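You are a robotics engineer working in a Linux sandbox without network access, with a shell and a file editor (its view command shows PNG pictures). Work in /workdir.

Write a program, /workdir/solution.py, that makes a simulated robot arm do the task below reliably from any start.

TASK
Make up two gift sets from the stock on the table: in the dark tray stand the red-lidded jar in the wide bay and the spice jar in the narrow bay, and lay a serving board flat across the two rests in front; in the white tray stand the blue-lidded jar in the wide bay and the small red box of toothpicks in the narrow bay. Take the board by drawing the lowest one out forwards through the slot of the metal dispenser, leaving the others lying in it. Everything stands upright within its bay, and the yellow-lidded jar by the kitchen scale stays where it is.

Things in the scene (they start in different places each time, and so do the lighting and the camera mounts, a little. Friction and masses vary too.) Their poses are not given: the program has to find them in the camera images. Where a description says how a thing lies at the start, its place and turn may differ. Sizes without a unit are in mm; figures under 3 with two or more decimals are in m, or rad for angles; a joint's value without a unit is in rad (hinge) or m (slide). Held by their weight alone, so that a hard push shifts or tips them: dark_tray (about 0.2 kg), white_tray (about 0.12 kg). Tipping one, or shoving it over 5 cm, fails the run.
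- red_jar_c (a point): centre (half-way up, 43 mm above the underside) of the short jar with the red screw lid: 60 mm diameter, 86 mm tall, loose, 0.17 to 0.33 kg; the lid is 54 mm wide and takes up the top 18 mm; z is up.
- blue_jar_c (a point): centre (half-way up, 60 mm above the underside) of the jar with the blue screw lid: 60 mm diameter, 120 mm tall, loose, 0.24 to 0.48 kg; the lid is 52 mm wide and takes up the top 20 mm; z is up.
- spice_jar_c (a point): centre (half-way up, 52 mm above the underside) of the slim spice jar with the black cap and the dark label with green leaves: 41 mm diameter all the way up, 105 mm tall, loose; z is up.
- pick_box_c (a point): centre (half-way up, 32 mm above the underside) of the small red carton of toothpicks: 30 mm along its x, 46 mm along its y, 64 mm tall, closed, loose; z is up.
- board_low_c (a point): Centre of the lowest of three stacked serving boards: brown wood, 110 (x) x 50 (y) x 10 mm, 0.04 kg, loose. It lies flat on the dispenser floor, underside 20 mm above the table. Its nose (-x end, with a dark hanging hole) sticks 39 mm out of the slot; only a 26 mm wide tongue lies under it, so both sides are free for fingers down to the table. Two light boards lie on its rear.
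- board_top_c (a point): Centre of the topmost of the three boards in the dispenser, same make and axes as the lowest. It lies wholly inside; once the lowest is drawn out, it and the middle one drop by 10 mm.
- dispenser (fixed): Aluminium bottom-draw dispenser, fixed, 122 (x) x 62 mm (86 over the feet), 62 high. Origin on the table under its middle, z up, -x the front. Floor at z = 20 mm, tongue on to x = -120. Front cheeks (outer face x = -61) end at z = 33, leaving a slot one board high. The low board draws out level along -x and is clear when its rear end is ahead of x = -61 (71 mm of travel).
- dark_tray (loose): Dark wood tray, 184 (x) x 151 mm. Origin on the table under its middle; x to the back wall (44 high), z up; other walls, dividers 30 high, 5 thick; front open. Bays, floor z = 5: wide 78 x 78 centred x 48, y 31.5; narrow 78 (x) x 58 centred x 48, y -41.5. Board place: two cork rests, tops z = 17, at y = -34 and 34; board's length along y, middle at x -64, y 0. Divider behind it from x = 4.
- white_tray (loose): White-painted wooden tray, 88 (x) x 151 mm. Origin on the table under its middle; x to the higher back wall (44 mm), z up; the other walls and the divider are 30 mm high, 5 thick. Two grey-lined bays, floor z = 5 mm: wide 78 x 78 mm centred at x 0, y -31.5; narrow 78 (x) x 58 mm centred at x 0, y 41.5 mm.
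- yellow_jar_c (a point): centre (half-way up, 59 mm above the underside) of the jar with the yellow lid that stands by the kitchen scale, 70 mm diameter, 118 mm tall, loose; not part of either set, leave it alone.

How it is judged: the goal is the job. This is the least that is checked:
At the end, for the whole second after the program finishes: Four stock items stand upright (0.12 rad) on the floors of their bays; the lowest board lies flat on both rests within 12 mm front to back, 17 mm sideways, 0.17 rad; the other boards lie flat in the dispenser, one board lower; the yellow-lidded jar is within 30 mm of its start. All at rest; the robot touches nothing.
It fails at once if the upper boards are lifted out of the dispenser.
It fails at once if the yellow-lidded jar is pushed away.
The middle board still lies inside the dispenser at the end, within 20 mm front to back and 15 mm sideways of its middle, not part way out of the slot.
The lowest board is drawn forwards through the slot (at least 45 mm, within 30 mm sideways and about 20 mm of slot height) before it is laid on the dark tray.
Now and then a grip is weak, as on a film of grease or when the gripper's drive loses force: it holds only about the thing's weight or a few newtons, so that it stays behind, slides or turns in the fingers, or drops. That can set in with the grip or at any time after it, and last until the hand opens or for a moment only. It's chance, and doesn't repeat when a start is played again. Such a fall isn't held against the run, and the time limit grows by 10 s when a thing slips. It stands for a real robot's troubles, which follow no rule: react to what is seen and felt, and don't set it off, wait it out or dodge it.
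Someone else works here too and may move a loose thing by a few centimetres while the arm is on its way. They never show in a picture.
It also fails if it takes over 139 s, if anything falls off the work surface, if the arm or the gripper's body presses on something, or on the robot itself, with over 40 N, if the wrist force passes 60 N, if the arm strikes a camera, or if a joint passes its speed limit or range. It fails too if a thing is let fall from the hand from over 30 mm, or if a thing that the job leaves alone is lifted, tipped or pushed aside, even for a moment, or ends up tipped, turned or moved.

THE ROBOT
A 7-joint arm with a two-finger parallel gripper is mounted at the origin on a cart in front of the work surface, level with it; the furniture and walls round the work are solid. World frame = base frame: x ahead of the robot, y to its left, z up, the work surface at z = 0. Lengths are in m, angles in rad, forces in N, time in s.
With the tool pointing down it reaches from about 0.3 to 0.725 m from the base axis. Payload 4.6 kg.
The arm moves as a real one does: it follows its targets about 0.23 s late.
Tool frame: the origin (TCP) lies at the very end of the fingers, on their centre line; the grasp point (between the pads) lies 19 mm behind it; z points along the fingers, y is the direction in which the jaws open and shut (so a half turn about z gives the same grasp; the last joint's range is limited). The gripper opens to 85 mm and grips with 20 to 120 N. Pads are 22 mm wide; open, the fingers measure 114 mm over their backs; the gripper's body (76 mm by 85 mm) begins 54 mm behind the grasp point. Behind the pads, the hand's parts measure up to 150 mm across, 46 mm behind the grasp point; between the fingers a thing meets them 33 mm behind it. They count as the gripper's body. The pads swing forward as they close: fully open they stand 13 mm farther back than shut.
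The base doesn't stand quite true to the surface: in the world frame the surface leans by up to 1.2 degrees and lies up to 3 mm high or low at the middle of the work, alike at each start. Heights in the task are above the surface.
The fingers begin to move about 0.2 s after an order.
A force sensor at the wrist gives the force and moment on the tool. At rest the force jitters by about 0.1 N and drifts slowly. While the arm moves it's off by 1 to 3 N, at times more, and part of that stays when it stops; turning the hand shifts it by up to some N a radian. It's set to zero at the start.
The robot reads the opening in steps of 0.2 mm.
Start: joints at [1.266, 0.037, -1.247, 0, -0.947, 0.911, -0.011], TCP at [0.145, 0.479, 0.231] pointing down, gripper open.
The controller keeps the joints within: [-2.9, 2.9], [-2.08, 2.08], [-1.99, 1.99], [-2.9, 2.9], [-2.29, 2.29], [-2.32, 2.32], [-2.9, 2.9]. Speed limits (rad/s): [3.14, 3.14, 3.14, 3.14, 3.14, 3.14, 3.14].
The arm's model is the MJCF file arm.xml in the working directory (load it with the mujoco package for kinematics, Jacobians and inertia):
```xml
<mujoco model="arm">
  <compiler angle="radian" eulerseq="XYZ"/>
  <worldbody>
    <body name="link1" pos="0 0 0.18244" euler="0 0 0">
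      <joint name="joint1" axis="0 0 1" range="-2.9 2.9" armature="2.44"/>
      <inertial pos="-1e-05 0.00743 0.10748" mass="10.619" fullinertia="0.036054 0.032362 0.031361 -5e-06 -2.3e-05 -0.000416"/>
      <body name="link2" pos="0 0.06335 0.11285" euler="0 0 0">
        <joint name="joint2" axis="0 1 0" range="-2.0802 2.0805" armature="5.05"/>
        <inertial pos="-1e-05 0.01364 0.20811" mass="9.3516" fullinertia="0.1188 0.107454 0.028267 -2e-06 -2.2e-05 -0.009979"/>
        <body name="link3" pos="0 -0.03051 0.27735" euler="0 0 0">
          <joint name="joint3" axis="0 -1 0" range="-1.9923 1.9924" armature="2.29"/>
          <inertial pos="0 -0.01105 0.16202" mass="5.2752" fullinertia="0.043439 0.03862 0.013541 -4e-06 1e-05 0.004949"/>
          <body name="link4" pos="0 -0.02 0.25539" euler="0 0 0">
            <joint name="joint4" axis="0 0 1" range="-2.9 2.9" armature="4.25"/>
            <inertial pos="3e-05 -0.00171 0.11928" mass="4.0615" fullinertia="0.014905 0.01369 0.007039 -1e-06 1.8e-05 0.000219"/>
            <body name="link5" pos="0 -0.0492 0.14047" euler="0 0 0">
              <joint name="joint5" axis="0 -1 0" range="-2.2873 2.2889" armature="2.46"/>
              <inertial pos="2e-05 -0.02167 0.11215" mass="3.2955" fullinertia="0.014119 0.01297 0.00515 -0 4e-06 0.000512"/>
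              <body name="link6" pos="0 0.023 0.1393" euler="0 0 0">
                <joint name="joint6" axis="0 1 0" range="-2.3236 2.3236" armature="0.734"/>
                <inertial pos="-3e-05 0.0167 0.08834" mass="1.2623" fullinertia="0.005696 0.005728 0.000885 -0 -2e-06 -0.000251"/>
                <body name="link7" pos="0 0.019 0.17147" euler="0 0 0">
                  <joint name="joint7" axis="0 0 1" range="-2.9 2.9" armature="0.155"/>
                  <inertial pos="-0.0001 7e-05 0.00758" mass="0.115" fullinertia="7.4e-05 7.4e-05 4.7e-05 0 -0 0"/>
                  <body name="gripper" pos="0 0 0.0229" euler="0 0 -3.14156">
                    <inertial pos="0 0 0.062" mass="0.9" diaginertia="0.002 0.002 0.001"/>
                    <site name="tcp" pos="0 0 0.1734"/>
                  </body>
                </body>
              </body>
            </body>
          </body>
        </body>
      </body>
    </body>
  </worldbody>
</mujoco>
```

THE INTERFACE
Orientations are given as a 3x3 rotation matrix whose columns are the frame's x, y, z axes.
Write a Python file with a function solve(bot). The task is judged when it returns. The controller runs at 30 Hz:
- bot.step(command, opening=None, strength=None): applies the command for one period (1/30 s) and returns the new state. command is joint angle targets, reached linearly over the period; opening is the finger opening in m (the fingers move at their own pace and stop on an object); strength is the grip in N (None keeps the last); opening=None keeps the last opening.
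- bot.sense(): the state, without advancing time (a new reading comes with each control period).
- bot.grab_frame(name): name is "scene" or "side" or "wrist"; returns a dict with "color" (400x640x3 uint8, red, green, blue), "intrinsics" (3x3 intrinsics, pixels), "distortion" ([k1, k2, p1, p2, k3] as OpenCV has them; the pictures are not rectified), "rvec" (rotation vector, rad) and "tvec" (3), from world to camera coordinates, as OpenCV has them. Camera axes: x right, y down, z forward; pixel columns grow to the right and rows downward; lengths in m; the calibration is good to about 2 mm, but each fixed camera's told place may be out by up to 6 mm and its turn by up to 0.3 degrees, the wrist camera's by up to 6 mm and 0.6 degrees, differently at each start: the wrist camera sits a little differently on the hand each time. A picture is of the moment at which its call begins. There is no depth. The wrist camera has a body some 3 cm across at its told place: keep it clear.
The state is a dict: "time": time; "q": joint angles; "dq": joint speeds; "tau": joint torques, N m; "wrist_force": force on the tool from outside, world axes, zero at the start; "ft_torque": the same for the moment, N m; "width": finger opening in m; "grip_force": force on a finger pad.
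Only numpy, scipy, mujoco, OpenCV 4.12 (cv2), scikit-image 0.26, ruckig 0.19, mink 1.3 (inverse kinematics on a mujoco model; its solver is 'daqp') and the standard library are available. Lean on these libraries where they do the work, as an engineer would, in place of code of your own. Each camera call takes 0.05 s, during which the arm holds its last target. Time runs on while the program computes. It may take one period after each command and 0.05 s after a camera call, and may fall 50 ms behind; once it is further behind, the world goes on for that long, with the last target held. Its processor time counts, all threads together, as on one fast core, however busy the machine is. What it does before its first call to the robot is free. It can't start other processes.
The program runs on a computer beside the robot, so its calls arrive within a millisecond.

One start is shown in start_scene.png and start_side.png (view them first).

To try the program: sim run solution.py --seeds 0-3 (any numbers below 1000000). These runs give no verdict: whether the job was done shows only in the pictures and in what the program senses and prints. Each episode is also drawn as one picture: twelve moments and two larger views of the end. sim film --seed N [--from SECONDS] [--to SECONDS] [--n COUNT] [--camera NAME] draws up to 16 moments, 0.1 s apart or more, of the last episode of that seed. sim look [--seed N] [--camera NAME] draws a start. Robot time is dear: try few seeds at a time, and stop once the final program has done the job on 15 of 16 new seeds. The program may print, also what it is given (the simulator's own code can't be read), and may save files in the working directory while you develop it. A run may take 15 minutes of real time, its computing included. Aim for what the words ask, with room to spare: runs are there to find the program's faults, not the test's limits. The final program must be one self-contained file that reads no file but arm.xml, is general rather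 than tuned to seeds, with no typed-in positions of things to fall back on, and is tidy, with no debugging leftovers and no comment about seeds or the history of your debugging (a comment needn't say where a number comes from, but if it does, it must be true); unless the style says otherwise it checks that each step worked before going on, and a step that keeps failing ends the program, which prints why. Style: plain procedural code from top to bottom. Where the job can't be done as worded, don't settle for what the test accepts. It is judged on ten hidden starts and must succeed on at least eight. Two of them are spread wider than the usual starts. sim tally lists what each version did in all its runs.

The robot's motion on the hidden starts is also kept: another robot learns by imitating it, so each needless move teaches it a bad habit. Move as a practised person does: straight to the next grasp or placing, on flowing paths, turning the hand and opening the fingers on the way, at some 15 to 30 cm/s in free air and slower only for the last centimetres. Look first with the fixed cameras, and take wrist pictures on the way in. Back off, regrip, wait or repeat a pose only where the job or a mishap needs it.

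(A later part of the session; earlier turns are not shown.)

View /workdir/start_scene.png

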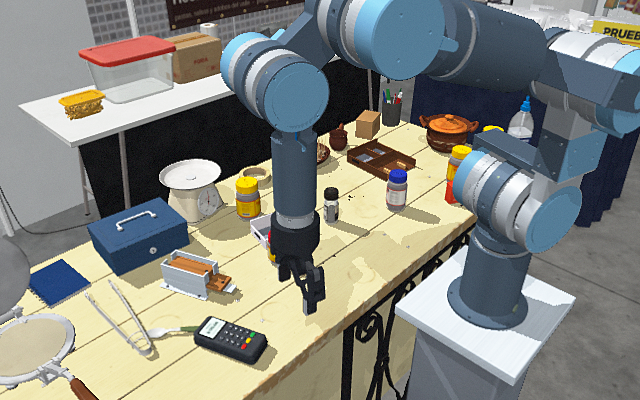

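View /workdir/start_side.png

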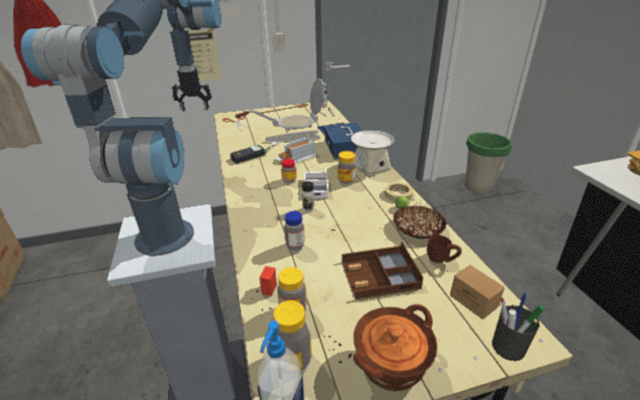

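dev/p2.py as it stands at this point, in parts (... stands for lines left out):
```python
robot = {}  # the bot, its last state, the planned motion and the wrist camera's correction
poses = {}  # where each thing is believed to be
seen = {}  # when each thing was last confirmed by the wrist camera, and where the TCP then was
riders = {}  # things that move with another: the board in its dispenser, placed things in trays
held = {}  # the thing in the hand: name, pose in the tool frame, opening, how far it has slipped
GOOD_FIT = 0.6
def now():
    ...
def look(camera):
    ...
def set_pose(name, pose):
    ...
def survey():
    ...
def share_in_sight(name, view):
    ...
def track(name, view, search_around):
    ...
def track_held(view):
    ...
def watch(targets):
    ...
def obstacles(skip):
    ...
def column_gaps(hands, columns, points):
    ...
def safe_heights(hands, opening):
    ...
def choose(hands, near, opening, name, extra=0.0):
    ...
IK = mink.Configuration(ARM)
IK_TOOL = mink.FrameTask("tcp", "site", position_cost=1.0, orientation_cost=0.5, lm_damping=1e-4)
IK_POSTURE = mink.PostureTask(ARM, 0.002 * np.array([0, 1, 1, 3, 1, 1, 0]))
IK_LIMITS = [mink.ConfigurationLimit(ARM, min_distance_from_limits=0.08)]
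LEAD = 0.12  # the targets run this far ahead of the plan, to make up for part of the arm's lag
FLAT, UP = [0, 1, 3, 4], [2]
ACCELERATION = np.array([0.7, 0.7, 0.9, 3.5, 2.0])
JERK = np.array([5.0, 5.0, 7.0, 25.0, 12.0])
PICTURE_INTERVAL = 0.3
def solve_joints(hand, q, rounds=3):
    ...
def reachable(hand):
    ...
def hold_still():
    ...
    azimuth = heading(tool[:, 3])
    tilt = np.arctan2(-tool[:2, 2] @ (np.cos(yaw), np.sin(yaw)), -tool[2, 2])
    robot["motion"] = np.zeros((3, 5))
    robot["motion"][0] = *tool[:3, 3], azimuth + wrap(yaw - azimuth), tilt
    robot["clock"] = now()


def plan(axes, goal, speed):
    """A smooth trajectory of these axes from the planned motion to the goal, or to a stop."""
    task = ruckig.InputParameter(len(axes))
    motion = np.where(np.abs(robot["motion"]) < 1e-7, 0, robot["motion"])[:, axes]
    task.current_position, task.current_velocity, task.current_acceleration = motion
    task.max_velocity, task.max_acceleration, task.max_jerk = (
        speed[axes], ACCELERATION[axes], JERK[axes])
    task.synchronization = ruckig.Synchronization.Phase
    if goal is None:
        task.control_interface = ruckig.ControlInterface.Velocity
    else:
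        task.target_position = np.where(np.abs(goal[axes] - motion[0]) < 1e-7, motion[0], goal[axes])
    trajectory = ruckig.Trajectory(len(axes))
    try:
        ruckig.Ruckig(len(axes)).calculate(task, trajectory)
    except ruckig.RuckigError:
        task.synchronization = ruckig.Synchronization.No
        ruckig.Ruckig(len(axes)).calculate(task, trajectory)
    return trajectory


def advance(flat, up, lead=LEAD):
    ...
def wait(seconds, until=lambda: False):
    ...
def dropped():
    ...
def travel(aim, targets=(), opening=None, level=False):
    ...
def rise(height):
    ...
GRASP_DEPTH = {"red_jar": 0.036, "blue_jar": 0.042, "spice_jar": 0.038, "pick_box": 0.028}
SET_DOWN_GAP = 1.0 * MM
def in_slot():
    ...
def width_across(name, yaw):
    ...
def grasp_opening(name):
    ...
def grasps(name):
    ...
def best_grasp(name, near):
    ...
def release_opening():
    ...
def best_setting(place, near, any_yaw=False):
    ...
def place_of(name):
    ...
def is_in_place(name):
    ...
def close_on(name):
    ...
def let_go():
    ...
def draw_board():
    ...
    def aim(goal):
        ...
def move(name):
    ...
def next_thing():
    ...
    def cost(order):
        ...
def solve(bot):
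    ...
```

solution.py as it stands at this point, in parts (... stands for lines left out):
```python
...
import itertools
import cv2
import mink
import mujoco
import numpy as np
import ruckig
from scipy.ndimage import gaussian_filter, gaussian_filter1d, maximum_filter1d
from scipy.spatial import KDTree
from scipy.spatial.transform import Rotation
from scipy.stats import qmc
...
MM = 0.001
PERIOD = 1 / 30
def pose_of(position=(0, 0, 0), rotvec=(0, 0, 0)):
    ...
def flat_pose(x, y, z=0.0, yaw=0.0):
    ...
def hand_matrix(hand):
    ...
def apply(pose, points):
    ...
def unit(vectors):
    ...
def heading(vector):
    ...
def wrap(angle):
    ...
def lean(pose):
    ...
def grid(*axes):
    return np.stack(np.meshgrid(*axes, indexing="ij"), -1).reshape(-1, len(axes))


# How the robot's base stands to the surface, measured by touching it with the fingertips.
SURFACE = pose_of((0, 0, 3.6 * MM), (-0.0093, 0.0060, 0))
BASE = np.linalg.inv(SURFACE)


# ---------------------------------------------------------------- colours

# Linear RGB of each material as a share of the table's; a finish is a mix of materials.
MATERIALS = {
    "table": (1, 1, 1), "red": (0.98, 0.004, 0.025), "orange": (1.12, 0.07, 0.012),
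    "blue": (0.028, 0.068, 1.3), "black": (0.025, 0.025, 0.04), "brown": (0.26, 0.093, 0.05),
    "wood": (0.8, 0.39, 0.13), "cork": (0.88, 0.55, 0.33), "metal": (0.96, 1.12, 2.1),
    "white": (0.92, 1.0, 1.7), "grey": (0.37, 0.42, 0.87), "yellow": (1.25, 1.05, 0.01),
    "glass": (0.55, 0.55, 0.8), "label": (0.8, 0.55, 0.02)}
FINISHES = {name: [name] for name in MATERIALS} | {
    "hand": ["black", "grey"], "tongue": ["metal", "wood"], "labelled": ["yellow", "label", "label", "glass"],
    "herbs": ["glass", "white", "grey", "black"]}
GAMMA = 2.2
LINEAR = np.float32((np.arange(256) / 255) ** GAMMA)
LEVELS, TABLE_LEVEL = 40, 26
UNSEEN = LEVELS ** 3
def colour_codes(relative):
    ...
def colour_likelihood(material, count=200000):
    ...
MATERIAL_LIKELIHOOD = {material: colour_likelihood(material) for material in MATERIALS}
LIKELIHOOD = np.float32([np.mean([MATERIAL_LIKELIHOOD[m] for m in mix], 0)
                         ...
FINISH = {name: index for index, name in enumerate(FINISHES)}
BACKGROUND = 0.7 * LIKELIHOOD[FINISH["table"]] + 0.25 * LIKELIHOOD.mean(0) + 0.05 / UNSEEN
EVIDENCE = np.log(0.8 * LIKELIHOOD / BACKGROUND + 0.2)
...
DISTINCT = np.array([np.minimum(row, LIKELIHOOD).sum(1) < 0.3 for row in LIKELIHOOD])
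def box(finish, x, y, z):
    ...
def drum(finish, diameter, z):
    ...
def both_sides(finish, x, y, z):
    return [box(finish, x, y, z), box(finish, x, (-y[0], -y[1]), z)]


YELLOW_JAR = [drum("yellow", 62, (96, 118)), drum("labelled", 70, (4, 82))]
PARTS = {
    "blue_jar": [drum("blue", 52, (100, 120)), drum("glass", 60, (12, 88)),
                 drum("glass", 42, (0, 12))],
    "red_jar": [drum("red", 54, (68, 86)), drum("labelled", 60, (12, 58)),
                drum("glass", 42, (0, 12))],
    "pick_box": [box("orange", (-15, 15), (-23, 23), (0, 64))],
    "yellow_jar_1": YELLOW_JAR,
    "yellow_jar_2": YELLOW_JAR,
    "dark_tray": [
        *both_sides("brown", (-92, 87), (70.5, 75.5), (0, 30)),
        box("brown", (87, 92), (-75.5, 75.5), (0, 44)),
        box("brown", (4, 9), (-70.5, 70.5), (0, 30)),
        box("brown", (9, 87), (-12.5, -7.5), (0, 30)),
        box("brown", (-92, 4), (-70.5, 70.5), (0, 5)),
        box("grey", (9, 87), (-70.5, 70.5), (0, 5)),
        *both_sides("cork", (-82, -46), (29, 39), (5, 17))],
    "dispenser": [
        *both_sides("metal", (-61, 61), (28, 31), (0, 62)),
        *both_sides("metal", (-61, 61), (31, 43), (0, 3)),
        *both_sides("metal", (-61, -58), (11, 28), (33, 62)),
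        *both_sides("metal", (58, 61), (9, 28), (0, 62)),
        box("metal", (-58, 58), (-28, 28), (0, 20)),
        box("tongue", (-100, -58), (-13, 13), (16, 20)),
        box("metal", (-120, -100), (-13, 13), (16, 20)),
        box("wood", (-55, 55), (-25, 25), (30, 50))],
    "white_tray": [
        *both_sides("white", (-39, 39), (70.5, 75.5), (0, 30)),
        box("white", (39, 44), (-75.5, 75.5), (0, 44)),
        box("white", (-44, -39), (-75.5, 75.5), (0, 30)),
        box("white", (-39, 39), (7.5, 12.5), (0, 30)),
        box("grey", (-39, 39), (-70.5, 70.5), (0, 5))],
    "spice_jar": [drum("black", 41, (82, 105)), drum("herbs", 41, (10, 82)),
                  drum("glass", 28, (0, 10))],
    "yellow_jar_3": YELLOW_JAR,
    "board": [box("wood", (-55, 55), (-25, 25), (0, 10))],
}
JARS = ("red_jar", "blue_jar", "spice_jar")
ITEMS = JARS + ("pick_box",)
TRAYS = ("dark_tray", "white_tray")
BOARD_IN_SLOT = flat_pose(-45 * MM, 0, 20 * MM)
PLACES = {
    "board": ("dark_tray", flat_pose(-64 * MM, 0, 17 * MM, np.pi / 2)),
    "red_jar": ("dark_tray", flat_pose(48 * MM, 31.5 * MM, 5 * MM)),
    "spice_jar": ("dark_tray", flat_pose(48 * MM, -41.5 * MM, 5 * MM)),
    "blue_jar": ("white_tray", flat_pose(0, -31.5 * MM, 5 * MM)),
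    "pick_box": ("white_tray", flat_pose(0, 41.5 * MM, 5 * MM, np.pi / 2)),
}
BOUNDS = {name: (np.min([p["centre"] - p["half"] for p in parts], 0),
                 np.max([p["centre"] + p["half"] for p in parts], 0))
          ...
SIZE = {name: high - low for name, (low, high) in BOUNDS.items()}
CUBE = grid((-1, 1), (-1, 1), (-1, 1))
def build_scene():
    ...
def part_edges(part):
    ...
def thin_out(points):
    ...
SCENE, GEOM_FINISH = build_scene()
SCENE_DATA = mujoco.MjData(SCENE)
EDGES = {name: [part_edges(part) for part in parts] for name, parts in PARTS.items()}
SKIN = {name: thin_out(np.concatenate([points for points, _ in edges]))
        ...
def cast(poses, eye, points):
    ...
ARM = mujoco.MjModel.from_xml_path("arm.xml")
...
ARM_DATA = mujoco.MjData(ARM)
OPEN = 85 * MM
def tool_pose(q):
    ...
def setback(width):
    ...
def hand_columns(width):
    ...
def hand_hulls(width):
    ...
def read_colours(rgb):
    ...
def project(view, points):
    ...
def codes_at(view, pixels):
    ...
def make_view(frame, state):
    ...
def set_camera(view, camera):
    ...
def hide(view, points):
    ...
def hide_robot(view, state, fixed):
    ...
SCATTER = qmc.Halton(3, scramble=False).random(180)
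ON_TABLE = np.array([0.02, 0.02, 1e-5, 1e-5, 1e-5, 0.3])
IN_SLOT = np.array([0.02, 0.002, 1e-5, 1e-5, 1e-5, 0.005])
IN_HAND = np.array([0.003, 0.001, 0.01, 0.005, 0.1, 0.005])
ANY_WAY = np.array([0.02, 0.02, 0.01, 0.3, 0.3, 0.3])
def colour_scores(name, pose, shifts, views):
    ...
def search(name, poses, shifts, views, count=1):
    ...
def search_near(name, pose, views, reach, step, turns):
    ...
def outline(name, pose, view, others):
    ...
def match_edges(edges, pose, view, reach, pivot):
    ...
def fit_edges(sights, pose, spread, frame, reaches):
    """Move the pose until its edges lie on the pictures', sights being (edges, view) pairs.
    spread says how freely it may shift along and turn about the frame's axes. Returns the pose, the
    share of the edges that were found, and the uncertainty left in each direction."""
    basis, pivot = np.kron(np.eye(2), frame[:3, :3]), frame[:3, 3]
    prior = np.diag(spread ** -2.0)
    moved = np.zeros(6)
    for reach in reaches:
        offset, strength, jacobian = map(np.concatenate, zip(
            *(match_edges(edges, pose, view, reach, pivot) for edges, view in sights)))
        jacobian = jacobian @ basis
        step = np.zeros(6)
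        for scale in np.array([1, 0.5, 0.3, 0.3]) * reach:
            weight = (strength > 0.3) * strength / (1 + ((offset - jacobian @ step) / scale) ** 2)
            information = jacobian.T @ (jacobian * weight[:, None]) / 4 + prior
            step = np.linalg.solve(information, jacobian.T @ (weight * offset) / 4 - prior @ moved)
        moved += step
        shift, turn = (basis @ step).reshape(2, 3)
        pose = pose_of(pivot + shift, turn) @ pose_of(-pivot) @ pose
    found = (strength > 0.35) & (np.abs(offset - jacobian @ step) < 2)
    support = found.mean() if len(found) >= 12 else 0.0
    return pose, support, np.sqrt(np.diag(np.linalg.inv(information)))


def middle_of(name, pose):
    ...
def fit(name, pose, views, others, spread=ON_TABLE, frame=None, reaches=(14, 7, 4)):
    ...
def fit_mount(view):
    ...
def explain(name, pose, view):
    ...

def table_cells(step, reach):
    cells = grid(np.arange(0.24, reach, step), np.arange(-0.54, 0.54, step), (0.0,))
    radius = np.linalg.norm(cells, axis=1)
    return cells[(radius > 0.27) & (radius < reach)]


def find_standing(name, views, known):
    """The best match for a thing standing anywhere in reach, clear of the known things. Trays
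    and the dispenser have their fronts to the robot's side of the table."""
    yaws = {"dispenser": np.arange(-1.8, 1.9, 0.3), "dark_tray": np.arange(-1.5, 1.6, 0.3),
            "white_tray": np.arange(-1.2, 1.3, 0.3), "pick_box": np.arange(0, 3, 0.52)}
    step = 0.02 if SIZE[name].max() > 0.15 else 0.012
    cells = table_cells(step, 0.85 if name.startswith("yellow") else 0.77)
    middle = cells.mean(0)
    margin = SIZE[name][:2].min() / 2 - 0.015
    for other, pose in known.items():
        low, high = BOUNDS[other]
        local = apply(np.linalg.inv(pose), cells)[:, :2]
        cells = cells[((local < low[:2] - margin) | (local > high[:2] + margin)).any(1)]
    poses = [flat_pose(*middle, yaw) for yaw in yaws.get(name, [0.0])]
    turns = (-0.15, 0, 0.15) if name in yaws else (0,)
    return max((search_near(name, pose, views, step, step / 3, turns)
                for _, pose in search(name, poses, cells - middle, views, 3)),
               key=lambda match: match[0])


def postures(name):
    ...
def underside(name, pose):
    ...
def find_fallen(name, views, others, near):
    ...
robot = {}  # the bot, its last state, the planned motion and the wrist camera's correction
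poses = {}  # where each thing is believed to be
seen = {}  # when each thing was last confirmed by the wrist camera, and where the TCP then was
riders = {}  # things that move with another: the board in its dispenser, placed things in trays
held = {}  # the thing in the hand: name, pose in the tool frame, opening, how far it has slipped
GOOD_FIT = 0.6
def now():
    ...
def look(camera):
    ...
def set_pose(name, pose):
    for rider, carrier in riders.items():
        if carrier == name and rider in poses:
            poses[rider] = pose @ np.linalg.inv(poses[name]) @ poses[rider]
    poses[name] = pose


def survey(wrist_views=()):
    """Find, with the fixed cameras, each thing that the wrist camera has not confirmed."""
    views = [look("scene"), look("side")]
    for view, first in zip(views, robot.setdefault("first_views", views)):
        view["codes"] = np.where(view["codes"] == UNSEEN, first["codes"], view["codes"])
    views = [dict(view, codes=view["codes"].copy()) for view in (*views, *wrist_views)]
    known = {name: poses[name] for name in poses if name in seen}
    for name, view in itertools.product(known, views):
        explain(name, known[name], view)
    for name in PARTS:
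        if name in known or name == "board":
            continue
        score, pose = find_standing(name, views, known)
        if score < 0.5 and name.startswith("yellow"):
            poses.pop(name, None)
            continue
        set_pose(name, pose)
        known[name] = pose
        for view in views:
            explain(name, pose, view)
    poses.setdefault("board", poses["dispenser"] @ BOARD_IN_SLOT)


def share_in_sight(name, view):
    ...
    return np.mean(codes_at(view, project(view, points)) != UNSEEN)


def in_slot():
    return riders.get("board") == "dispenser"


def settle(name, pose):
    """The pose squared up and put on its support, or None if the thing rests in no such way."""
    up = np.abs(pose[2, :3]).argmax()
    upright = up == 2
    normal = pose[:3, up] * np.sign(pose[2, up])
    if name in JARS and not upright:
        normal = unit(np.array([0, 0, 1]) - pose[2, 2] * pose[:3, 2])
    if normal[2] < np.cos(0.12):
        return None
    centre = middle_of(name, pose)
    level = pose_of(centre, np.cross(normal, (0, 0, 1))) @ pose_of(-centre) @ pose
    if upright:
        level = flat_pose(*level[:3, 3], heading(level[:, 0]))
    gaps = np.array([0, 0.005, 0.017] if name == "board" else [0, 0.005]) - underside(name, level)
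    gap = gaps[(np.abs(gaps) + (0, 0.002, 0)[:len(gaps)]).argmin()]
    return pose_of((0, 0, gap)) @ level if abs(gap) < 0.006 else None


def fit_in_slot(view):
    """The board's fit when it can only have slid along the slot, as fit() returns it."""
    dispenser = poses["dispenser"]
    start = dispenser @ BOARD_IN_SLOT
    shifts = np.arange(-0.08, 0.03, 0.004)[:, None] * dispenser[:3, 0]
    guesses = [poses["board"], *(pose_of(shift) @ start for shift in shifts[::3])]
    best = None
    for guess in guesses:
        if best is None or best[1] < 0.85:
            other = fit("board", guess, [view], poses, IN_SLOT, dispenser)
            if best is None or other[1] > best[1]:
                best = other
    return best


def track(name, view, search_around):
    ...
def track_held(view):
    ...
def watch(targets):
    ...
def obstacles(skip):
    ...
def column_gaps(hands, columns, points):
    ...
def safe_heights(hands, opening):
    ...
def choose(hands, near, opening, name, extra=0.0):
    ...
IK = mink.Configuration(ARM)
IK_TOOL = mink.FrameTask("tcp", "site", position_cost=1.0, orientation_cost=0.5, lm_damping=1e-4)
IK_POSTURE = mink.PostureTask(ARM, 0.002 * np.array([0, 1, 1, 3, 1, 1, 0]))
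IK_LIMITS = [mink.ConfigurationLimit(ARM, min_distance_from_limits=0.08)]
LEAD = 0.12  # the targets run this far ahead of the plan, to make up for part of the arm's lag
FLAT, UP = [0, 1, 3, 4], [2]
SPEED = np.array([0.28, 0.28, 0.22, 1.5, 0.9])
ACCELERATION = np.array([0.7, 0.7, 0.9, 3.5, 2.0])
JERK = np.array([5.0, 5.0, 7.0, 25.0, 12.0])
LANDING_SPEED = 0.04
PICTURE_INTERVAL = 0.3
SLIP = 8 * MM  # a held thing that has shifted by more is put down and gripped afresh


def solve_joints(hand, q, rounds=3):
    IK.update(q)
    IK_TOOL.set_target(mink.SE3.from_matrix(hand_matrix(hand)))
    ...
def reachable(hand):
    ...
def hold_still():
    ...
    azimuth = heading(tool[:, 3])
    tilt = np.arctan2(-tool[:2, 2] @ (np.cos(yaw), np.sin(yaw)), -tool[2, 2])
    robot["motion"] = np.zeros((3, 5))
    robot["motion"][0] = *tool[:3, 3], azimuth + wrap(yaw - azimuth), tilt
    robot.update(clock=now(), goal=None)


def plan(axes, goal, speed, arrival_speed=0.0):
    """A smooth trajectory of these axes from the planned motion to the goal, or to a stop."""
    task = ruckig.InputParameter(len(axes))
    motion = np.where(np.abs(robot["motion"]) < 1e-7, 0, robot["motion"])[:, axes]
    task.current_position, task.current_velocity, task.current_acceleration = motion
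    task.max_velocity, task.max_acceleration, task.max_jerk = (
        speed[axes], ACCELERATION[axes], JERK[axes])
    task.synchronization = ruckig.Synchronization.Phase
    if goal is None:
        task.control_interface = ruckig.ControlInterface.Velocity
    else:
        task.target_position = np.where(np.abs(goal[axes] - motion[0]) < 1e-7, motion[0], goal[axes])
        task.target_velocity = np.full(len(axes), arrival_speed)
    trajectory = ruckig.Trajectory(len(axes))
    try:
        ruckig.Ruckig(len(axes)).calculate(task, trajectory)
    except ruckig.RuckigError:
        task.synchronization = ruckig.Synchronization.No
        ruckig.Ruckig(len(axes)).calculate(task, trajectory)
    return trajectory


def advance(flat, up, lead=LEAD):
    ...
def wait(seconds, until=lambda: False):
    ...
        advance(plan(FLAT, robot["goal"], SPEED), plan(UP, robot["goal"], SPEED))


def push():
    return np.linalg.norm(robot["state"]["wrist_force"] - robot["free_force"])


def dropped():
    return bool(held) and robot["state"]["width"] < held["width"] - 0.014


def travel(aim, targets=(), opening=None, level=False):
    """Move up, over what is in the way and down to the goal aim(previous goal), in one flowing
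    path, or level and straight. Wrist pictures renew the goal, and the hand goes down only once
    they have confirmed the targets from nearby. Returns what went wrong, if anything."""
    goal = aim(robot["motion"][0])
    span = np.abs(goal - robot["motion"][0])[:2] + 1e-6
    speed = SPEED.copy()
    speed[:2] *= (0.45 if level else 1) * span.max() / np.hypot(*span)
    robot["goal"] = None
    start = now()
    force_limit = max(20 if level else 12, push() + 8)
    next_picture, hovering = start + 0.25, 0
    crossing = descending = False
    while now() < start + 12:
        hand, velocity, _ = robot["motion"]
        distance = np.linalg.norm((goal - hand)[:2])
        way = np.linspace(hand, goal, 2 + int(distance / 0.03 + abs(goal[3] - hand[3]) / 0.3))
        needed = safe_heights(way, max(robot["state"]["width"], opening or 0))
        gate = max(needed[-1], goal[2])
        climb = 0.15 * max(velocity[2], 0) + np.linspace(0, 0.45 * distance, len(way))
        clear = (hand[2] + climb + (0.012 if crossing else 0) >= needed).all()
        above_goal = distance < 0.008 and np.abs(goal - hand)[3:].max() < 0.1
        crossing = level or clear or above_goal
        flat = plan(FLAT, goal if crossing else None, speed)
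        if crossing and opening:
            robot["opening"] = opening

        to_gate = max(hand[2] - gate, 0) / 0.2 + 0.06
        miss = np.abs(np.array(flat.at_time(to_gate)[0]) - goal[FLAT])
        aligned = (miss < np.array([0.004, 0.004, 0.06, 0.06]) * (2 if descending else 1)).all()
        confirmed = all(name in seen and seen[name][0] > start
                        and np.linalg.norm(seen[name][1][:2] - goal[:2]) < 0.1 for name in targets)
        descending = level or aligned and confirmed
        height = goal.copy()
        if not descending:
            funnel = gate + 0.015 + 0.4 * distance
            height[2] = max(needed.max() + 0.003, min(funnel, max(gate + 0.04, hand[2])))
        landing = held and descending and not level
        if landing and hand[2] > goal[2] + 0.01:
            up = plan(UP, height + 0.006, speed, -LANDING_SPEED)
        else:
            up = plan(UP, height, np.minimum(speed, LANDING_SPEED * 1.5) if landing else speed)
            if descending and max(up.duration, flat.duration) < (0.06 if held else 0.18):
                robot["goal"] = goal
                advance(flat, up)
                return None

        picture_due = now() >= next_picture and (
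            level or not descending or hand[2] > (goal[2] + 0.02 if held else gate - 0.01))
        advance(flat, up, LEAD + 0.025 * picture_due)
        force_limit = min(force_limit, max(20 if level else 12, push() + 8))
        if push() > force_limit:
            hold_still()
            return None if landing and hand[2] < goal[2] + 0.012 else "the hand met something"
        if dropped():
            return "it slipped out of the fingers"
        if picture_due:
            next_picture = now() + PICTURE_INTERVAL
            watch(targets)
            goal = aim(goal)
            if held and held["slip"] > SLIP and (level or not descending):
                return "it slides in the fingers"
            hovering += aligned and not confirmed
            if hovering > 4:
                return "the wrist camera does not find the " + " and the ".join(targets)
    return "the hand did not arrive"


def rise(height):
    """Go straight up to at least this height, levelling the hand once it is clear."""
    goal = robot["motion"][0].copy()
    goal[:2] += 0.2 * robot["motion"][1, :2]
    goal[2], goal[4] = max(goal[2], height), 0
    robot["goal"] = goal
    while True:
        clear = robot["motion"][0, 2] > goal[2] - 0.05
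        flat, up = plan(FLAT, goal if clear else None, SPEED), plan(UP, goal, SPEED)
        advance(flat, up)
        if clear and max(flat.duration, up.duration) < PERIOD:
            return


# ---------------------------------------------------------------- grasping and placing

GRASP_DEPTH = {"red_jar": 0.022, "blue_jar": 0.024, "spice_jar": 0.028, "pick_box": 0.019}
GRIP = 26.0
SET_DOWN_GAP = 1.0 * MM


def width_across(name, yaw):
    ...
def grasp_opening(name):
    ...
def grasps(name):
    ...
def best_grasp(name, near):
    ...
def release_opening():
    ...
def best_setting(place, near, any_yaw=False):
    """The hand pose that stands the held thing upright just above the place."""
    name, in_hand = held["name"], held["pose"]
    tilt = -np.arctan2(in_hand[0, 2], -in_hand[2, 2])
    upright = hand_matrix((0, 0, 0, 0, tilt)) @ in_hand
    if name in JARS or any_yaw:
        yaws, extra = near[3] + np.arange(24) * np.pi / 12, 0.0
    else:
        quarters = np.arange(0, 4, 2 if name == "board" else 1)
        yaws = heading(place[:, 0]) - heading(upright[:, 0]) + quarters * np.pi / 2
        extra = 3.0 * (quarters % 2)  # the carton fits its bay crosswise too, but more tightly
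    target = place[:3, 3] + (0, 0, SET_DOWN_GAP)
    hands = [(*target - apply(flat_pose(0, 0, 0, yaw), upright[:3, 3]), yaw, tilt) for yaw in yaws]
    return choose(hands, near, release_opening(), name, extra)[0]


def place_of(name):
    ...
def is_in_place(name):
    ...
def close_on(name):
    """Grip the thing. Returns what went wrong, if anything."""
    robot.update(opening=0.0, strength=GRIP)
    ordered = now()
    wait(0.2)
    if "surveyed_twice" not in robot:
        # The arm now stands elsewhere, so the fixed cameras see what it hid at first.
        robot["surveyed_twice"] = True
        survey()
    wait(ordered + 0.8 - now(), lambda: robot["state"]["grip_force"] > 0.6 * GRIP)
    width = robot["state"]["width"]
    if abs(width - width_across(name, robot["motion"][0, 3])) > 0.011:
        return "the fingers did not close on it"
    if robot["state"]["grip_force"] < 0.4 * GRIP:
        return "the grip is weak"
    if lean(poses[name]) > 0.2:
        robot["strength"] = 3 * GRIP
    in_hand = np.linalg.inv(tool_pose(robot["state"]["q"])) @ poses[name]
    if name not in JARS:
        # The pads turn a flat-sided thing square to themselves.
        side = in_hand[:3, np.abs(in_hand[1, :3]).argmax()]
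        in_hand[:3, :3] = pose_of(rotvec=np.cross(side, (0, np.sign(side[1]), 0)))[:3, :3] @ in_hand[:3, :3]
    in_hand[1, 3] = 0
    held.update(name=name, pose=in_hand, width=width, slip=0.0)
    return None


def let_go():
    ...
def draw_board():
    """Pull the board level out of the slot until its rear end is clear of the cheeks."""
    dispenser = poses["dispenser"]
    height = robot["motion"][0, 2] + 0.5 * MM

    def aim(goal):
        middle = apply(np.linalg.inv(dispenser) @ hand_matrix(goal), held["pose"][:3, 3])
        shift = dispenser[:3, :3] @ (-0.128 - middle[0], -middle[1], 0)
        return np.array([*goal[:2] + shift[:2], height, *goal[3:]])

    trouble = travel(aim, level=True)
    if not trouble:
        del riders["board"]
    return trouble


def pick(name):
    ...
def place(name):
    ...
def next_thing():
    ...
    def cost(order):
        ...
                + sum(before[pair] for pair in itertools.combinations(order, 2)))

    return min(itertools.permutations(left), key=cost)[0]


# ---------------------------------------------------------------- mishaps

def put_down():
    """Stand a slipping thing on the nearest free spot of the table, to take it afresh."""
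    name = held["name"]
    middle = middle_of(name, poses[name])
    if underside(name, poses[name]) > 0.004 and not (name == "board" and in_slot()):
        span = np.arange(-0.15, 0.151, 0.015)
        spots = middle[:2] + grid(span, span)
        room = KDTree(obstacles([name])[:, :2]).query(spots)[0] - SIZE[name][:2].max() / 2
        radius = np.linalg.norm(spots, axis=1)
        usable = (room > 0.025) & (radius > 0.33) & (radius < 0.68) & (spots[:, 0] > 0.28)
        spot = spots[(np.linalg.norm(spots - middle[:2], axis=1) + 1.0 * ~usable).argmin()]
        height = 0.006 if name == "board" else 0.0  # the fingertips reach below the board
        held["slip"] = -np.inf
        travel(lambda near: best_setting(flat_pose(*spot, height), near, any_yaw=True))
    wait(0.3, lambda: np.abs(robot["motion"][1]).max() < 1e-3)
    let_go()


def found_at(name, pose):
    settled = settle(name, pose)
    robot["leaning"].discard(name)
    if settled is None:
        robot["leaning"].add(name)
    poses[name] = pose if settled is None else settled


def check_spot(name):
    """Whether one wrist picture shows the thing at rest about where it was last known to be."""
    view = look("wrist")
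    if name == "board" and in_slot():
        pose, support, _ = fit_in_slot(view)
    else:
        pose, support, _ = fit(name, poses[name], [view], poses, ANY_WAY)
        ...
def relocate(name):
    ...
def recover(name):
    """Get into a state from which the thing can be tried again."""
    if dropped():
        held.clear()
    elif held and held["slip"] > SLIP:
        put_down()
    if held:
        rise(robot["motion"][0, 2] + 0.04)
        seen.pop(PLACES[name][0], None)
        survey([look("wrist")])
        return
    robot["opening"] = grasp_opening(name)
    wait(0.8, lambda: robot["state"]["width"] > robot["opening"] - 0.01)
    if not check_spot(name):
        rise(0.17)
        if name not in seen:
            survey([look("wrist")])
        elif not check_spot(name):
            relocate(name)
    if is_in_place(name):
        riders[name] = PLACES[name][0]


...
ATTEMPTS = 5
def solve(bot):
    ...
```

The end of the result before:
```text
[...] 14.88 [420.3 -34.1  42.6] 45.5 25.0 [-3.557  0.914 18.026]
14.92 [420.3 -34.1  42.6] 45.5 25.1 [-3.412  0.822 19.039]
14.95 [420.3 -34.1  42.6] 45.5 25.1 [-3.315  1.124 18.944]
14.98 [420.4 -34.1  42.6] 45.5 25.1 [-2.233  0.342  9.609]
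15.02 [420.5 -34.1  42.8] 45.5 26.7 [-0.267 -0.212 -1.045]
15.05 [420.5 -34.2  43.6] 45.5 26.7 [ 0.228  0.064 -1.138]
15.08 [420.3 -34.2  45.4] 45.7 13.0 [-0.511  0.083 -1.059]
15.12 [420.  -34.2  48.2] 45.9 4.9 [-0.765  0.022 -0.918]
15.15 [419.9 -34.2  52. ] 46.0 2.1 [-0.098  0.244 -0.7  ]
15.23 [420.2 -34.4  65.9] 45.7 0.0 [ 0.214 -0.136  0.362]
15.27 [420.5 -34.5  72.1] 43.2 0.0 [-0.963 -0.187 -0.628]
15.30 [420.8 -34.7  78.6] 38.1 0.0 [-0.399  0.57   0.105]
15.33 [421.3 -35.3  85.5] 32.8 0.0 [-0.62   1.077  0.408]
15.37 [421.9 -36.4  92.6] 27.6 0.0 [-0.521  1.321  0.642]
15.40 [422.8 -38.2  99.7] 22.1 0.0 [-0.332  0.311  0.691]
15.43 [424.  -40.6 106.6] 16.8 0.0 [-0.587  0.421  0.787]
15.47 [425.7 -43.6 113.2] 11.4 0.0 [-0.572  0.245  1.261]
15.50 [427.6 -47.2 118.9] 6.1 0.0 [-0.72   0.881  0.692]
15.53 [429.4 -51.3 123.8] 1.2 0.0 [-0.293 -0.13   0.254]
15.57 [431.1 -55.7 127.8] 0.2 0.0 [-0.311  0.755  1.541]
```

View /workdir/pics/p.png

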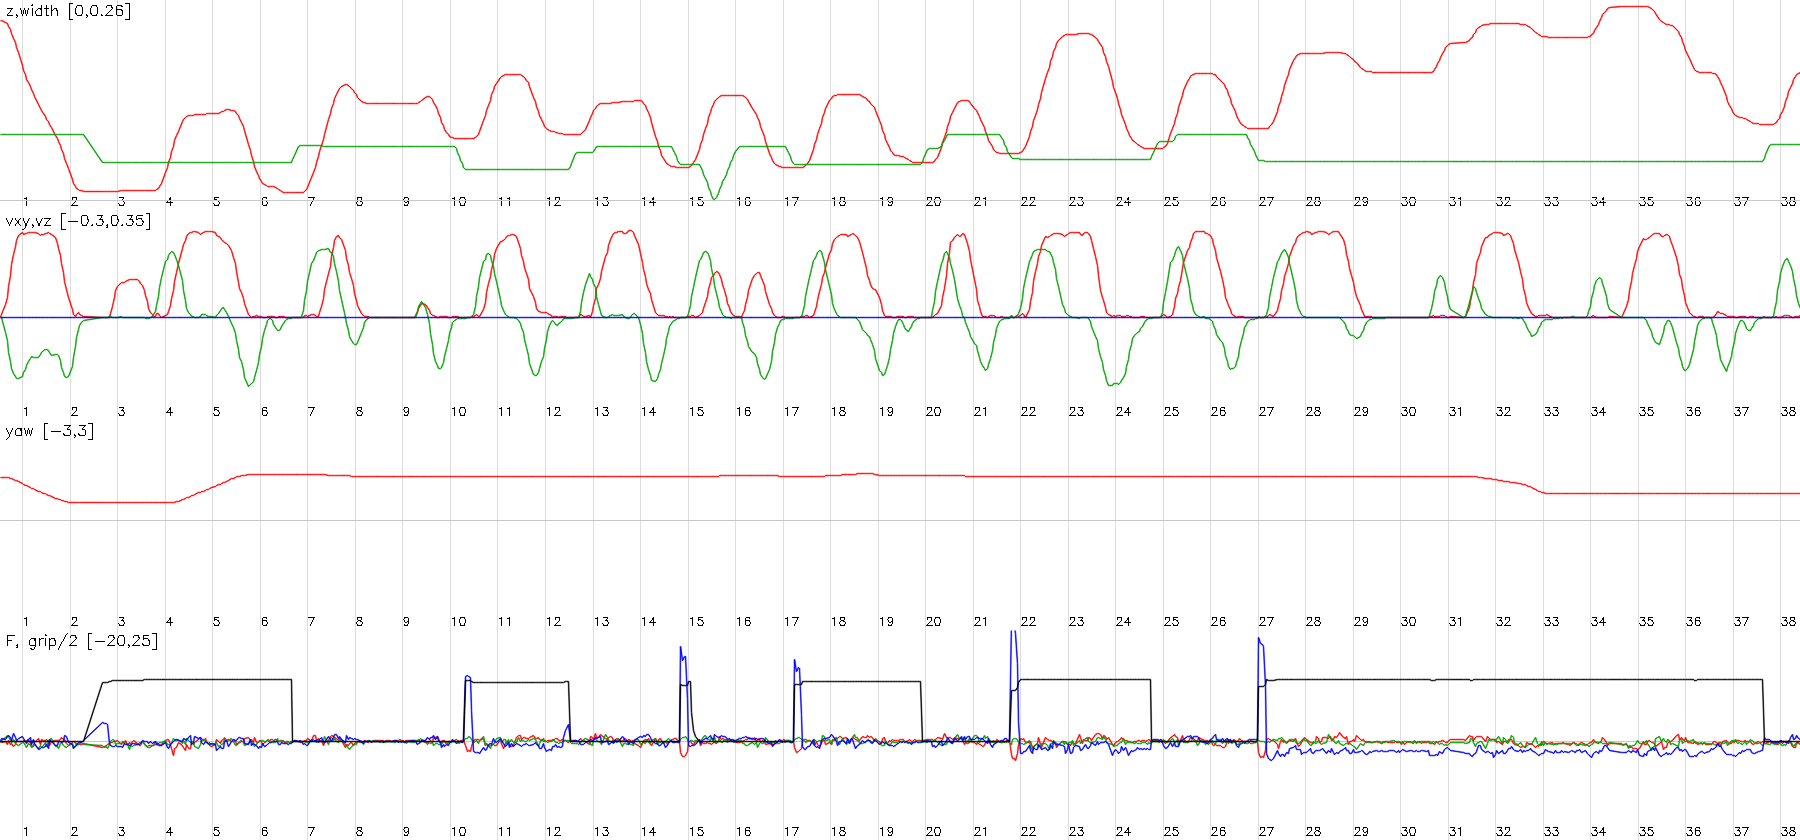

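```bash
cd /workdir; python - <<'E'
exec(open('dev/ed.py').read())
rep("        pose = pose_of(pivot + shift, turn) @ pose_of(-pivot) @ pose\n","        pose = pose_of(pivot + shift, turn) @ pose_of(-pivot) @ pose\n        pivot = pivot + shift\n")
a=s.index('    "white_tray": [');b=s.index('    "spice_jar": [drum')
s=s[:a]+s[a:b].replace('"white"','"painted"').replace('"grey"','"painted"')+s[b:]
rep('"herbs": ["glass", "white", "grey", "black"]}','"painted": ["white", "white", "grey"], "herbs": ["glass", "white", "grey", "black"]}')
rep("np.arange(0.24, reach, step)","np.arange(0.26, reach, step)")
rep("def find_standing(name, views, known):","def find_standing(name, views, known, near=None):")
rep('''standing anywhere in reach, clear of the known things. Trays
    and the dispenser have their fronts to the robot's side of the table."""''','''standing clear of the known things, anywhere in reach or near
    a place. The trays and the dispenser have their fronts to the robot's side of the table."""''')
rep("    middle = cells.mean(0)\n","    if near is not None:\n        cells = cells[np.linalg.norm(cells[:, :2] - near, axis=1) < 0.08]\n    middle = cells.mean(0)\n")
rep("def survey(wrist_views=()):","def survey(wrist_views=(), again=None):")
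rep("for name in poses if name in seen}","for name in poses if name in seen and name != again}")
rep("score, pose = find_standing(name, views, known)","score, pose = find_standing(name, views, known, poses[name][:2, 3] if name in seen else None)")
rep('''        seen.pop(PLACES[name][0], None)
        survey([look("wrist")])''','''        survey([look("wrist")], again=PLACES[name][0])''')
sub("    gaps = np.array([0, 0.005","def fit_in_slot",'''    gap = support_height(name, centre) - underside(name, level)
    return pose_of((0, 0, gap)) @ level if abs(gap) < 0.008 else None


''')
rep("def settle(name, pose):",'''def support_height(name, point):
    """The height of what a thing rests on there: the table, a tray's floor or the two rests."""
    for tray in TRAYS:
        x, y, _ = apply(np.linalg.inv(poses[tray]), point)
        if abs(x) < SIZE[tray][0] / 2 and abs(y) < SIZE[tray][1] / 2:
            return 0.017 if name == "board" and tray == "dark_tray" and x < -0.03 else 0.005
    return 0.0


def settle(name, pose):''')
rep("def plan(axes, goal, speed, arrival_speed=0.0):","def plan(axes, goal, speed):")
rep("        task.target_velocity = np.full(len(axes), arrival_speed)\n",'''        if held and axes == UP and goal[2] < motion[0, 0] - 1.3 * motion[1, 0] ** 2:
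            task.min_acceleration, task.max_acceleration = -ACCELERATION[UP], [LANDING_BRAKE]
''')
rep("LANDING_SPEED = 0.04\n","LANDING_BRAKE = 0.4  # a load is lowered with this gentle deceleration\n")
sub("def dropped():","def rise(",'''def dropped():
    state = robot["state"]
    return bool(held) and state["width"] < held["width"] - 2 * MM and state["grip_force"] < 1


def slipping():
    return bool(held) and (held["slip"] > SLIP or robot["state"]["grip_force"] < 0.5 * GRIP)


def halt():
    """Stop at once, pulling back a little against a downward motion."""
    sinking = min(robot["motion"][1, 2], 0)
    hold_still()
    robot["motion"][0, 2] -= 0.06 * sinking
    wait(PERIOD)


def travel(aim, targets=(), opening=None, direct=0.0, mind_slips=True):
    """Move to the goal aim(previous goal): up, over what is in the way and down, in one flowing
    path, or straight at the speed given as direct. Wrist pictures renew the goal, and the hand
    goes down only once they have confirmed the targets from nearby. Returns what went wrong."""
    goal = aim(robot["motion"][0])
    span = np.abs(goal - robot["motion"][0])[:2] + 1e-6
    speed = SPEED.copy()
    speed[:2] = (direct or SPEED[0]) * span.max() / np.hypot(*span)
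    robot["goal"] = None
    start = now()
    next_picture, hovering, force_limit = start + 0.25, 0, np.inf
    crossing = descending = False
    while now() < start + 12:
        hand, velocity, _ = robot["motion"].copy()
        distance = np.linalg.norm((goal - hand)[:2])
        way = np.linspace(hand, goal, 2 + int(distance / 0.03 + abs(goal[3] - hand[3]) / 0.3))
        needed = safe_heights(way, max(robot["state"]["width"], opening or 0))
        gate = max(needed[-1], goal[2])

        # Cross over once the climb under way will clear everything in time.
        climb = 0.15 * max(velocity[2], 0) + np.linspace(0, 0.45 * distance, len(way))
        clear = (hand[2] + climb + (0.012 if crossing else 0) >= needed).all()
        above_goal = distance < 0.008 and np.abs(goal - hand)[3:].max() < 0.1
        crossing = direct or clear or above_goal
        flat = plan(FLAT, goal if crossing else None, speed)
        if crossing and opening:
            robot["opening"] = opening

        # Go down once the hand will be in line with the goal when it passes the gate.
        to_gate = max(hand[2] - gate, 0) / SPEED[2] + 0.08
        miss = np.abs(np.array(flat.at_time(to_gate)[0]) - goal[FLAT])
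        aligned = (miss < np.array([0.004, 0.004, 0.06, 0.06]) * (2 if descending else 1)).all()
        confirmed = all(name in seen and seen[name][0] > start
                        and np.linalg.norm(seen[name][1][:2] - goal[:2]) < 0.12 for name in targets)
        descending = direct or aligned and confirmed
        height = goal.copy()
        if not descending:
            funnel = gate + 0.015 + 0.4 * distance
            height[2] = max(needed.max() + 0.003, min(funnel, max(gate + 0.04, hand[2])))
        up = plan(UP, height, speed)
        if descending and max(up.duration, flat.duration) < (0.06 if held else 0.18):
            robot["goal"] = goal
            advance(flat, up)
            return None

        worth_a_look = not descending or hand[2] > (goal[2] + 0.015 if held else gate - 0.01)
        picture_due = now() >= next_picture and (worth_a_look or direct)
        force_limit = min(force_limit, max(12, push() + 8))
        advance(flat, up, LEAD + 0.025 * bool(picture_due))
        if push() > force_limit:
            halt()
            landed = held and descending and velocity[2] < 0 and hand[2] < goal[2] + 0.012
            return None if landed else "the hand met something"
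        if dropped():
            if velocity[2] < 0:
                halt()
            return "it slipped out of the fingers"
        if picture_due:
            next_picture = now() + PICTURE_INTERVAL
            watch(targets)
            goal = aim(goal)
            hovering += aligned and not confirmed
            if hovering > 3:
                return "the wrist camera does not find the " + " and the ".join(targets)
        if mind_slips and slipping() and (direct or not descending):
            held["slip"] = np.inf
            return "the grip is failing"
    return "the hand did not arrive"


''')
rep("travel(aim, level=True)","travel(aim, direct=0.13)")
rep("    robot.update(opening=0.0, strength=GRIP)\n","    expected = width_across(name, robot[\"goal\"][3])\n    robot.update(opening=expected - 0.01, strength=GRIP)\n")
rep('''    if abs(width - width_across(name, robot["motion"][0, 3])) > 0.011:''','''    if abs(width - expected) > 0.008:''')
rep('< 0.4 * GRIP:','< 0.6 * GRIP:')
sub("def put_down","def found_at",'''def put_down():
    """Stand a slipping thing on the table at once, or on the nearest free spot, and let go."""
    name = held["name"]
    hand = robot["motion"][0]
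    flat = plan(FLAT, None, SPEED)
    stop = poses[name][:2, 3] + flat.at_time(flat.duration)[0][:2] - tool_pose(robot["state"]["q"])[:2, 3]
    if not (name == "board" and in_slot()):
        span = np.arange(-0.15, 0.151, 0.015)
        spots = np.r_[[stop], stop + grid(span, span)]
        room = KDTree(obstacles([name])[:, :2]).query(spots)[0] - SIZE[name][:2].max() / 2
        radius = np.linalg.norm(spots, axis=1)
        free = (room > 0.015) & (radius > 0.31) & (radius < 0.7) & (spots[:, 0] > 0.27)
        spot = spots[(np.linalg.norm(spots - stop, axis=1) + 1.0 * ~free).argmin()]
        spot = flat_pose(*spot, 0.006 if name == "board" else 0)  # the tips reach below a board
        here = free[0] and safe_heights(hand[None], release_opening())[0] < hand[2] + 0.03
        if not here and (np.linalg.norm(place_of(name)[:2, 3] - stop)
                         < np.linalg.norm(spot[:2, 3] - stop) + 0.05):
            travel(lambda near: best_setting(place_of(name), near), mind_slips=False)
        else:
            travel(lambda near: best_setting(spot, near, any_yaw=True),
                   direct=SPEED[0] * here, mind_slips=False)
    if dropped():
        held.clear()
    else:
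        let_go()


''')
rep('elif held and held["slip"] > SLIP:','elif slipping():')
rep("yaws, extra = near[3] + np.arange(24)","yaws, extra = near[3] + np.arange(24)")
save()
E
rm dev/verbose; sim run dev/rec.py --seeds 0-3
```

```text
seed 0: ran (31.29 s, 0.71 s of it while the program computed)
  peaks (forces smoothed over 0.04 s; joint_speed as a share of its limit): {'wrist_N': 25.38, 'joint_speed': 0.43}
  printed:
    3.1 s, board: the grip is failing
    19.6 s, pick_box: the grip is failing
    Both gift sets are made up after 29.9 s.
    key 4706
seed 1: ran (29.07 s, 0.74 s of it while the program computed)
  peaks (forces smoothed over 0.04 s; joint_speed as a share of its limit): {'wrist_N': 21.29, 'joint_speed': 0.36}
  printed:
    Both gift sets are made up after 27.7 s.
    key 5603
seed 2: ran (31.27 s, 0.72 s of it while the program computed)
  peaks (forces smoothed over 0.04 s; joint_speed as a share of its limit): {'wrist_N': 26.01, 'joint_speed': 0.4}; upsets: ['red_jar was moved 19 mm at 11.8 s']
  printed:
    2.8 s, board: the grip is failing
    5.0 s, board: the grip is failing
    Both gift sets are made up after 29.9 s.
    key 1308
seed 3: ran (38.48 s, 2.57 s of it while the program computed)
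  peaks (forces smoothed over 0.04 s; joint_speed as a share of its limit): {'wrist_N': 22.23, 'joint_speed': 0.34}; upsets: ['red_jar was moved 25 mm at 1.8 s']
  printed:
    24.4 s, spice_jar: the grip is failing
    29.7 s, spice_jar: the wrist camera does not find the spice_jar
    32.0 s, spice_jar: the wrist camera does not find the spice_jar
    34.3 s, spice_jar: the wrist camera does not find the spice_jar
    36.5 s, spice_jar: the wrist camera does not find the spice_jar
    Stopping: 5 attempts at the spice_jar have failed.
    key 2804
seed 0 drawn, picture: /workdir/pics/film_34_0.png
seed 1 drawn, picture: /workdir/pics/film_34_1.png
seed 2 drawn, picture: /workdir/pics/film_34_2.png
seed 3 drawn, picture: /workdir/pics/film_34_3.png
4 run
```

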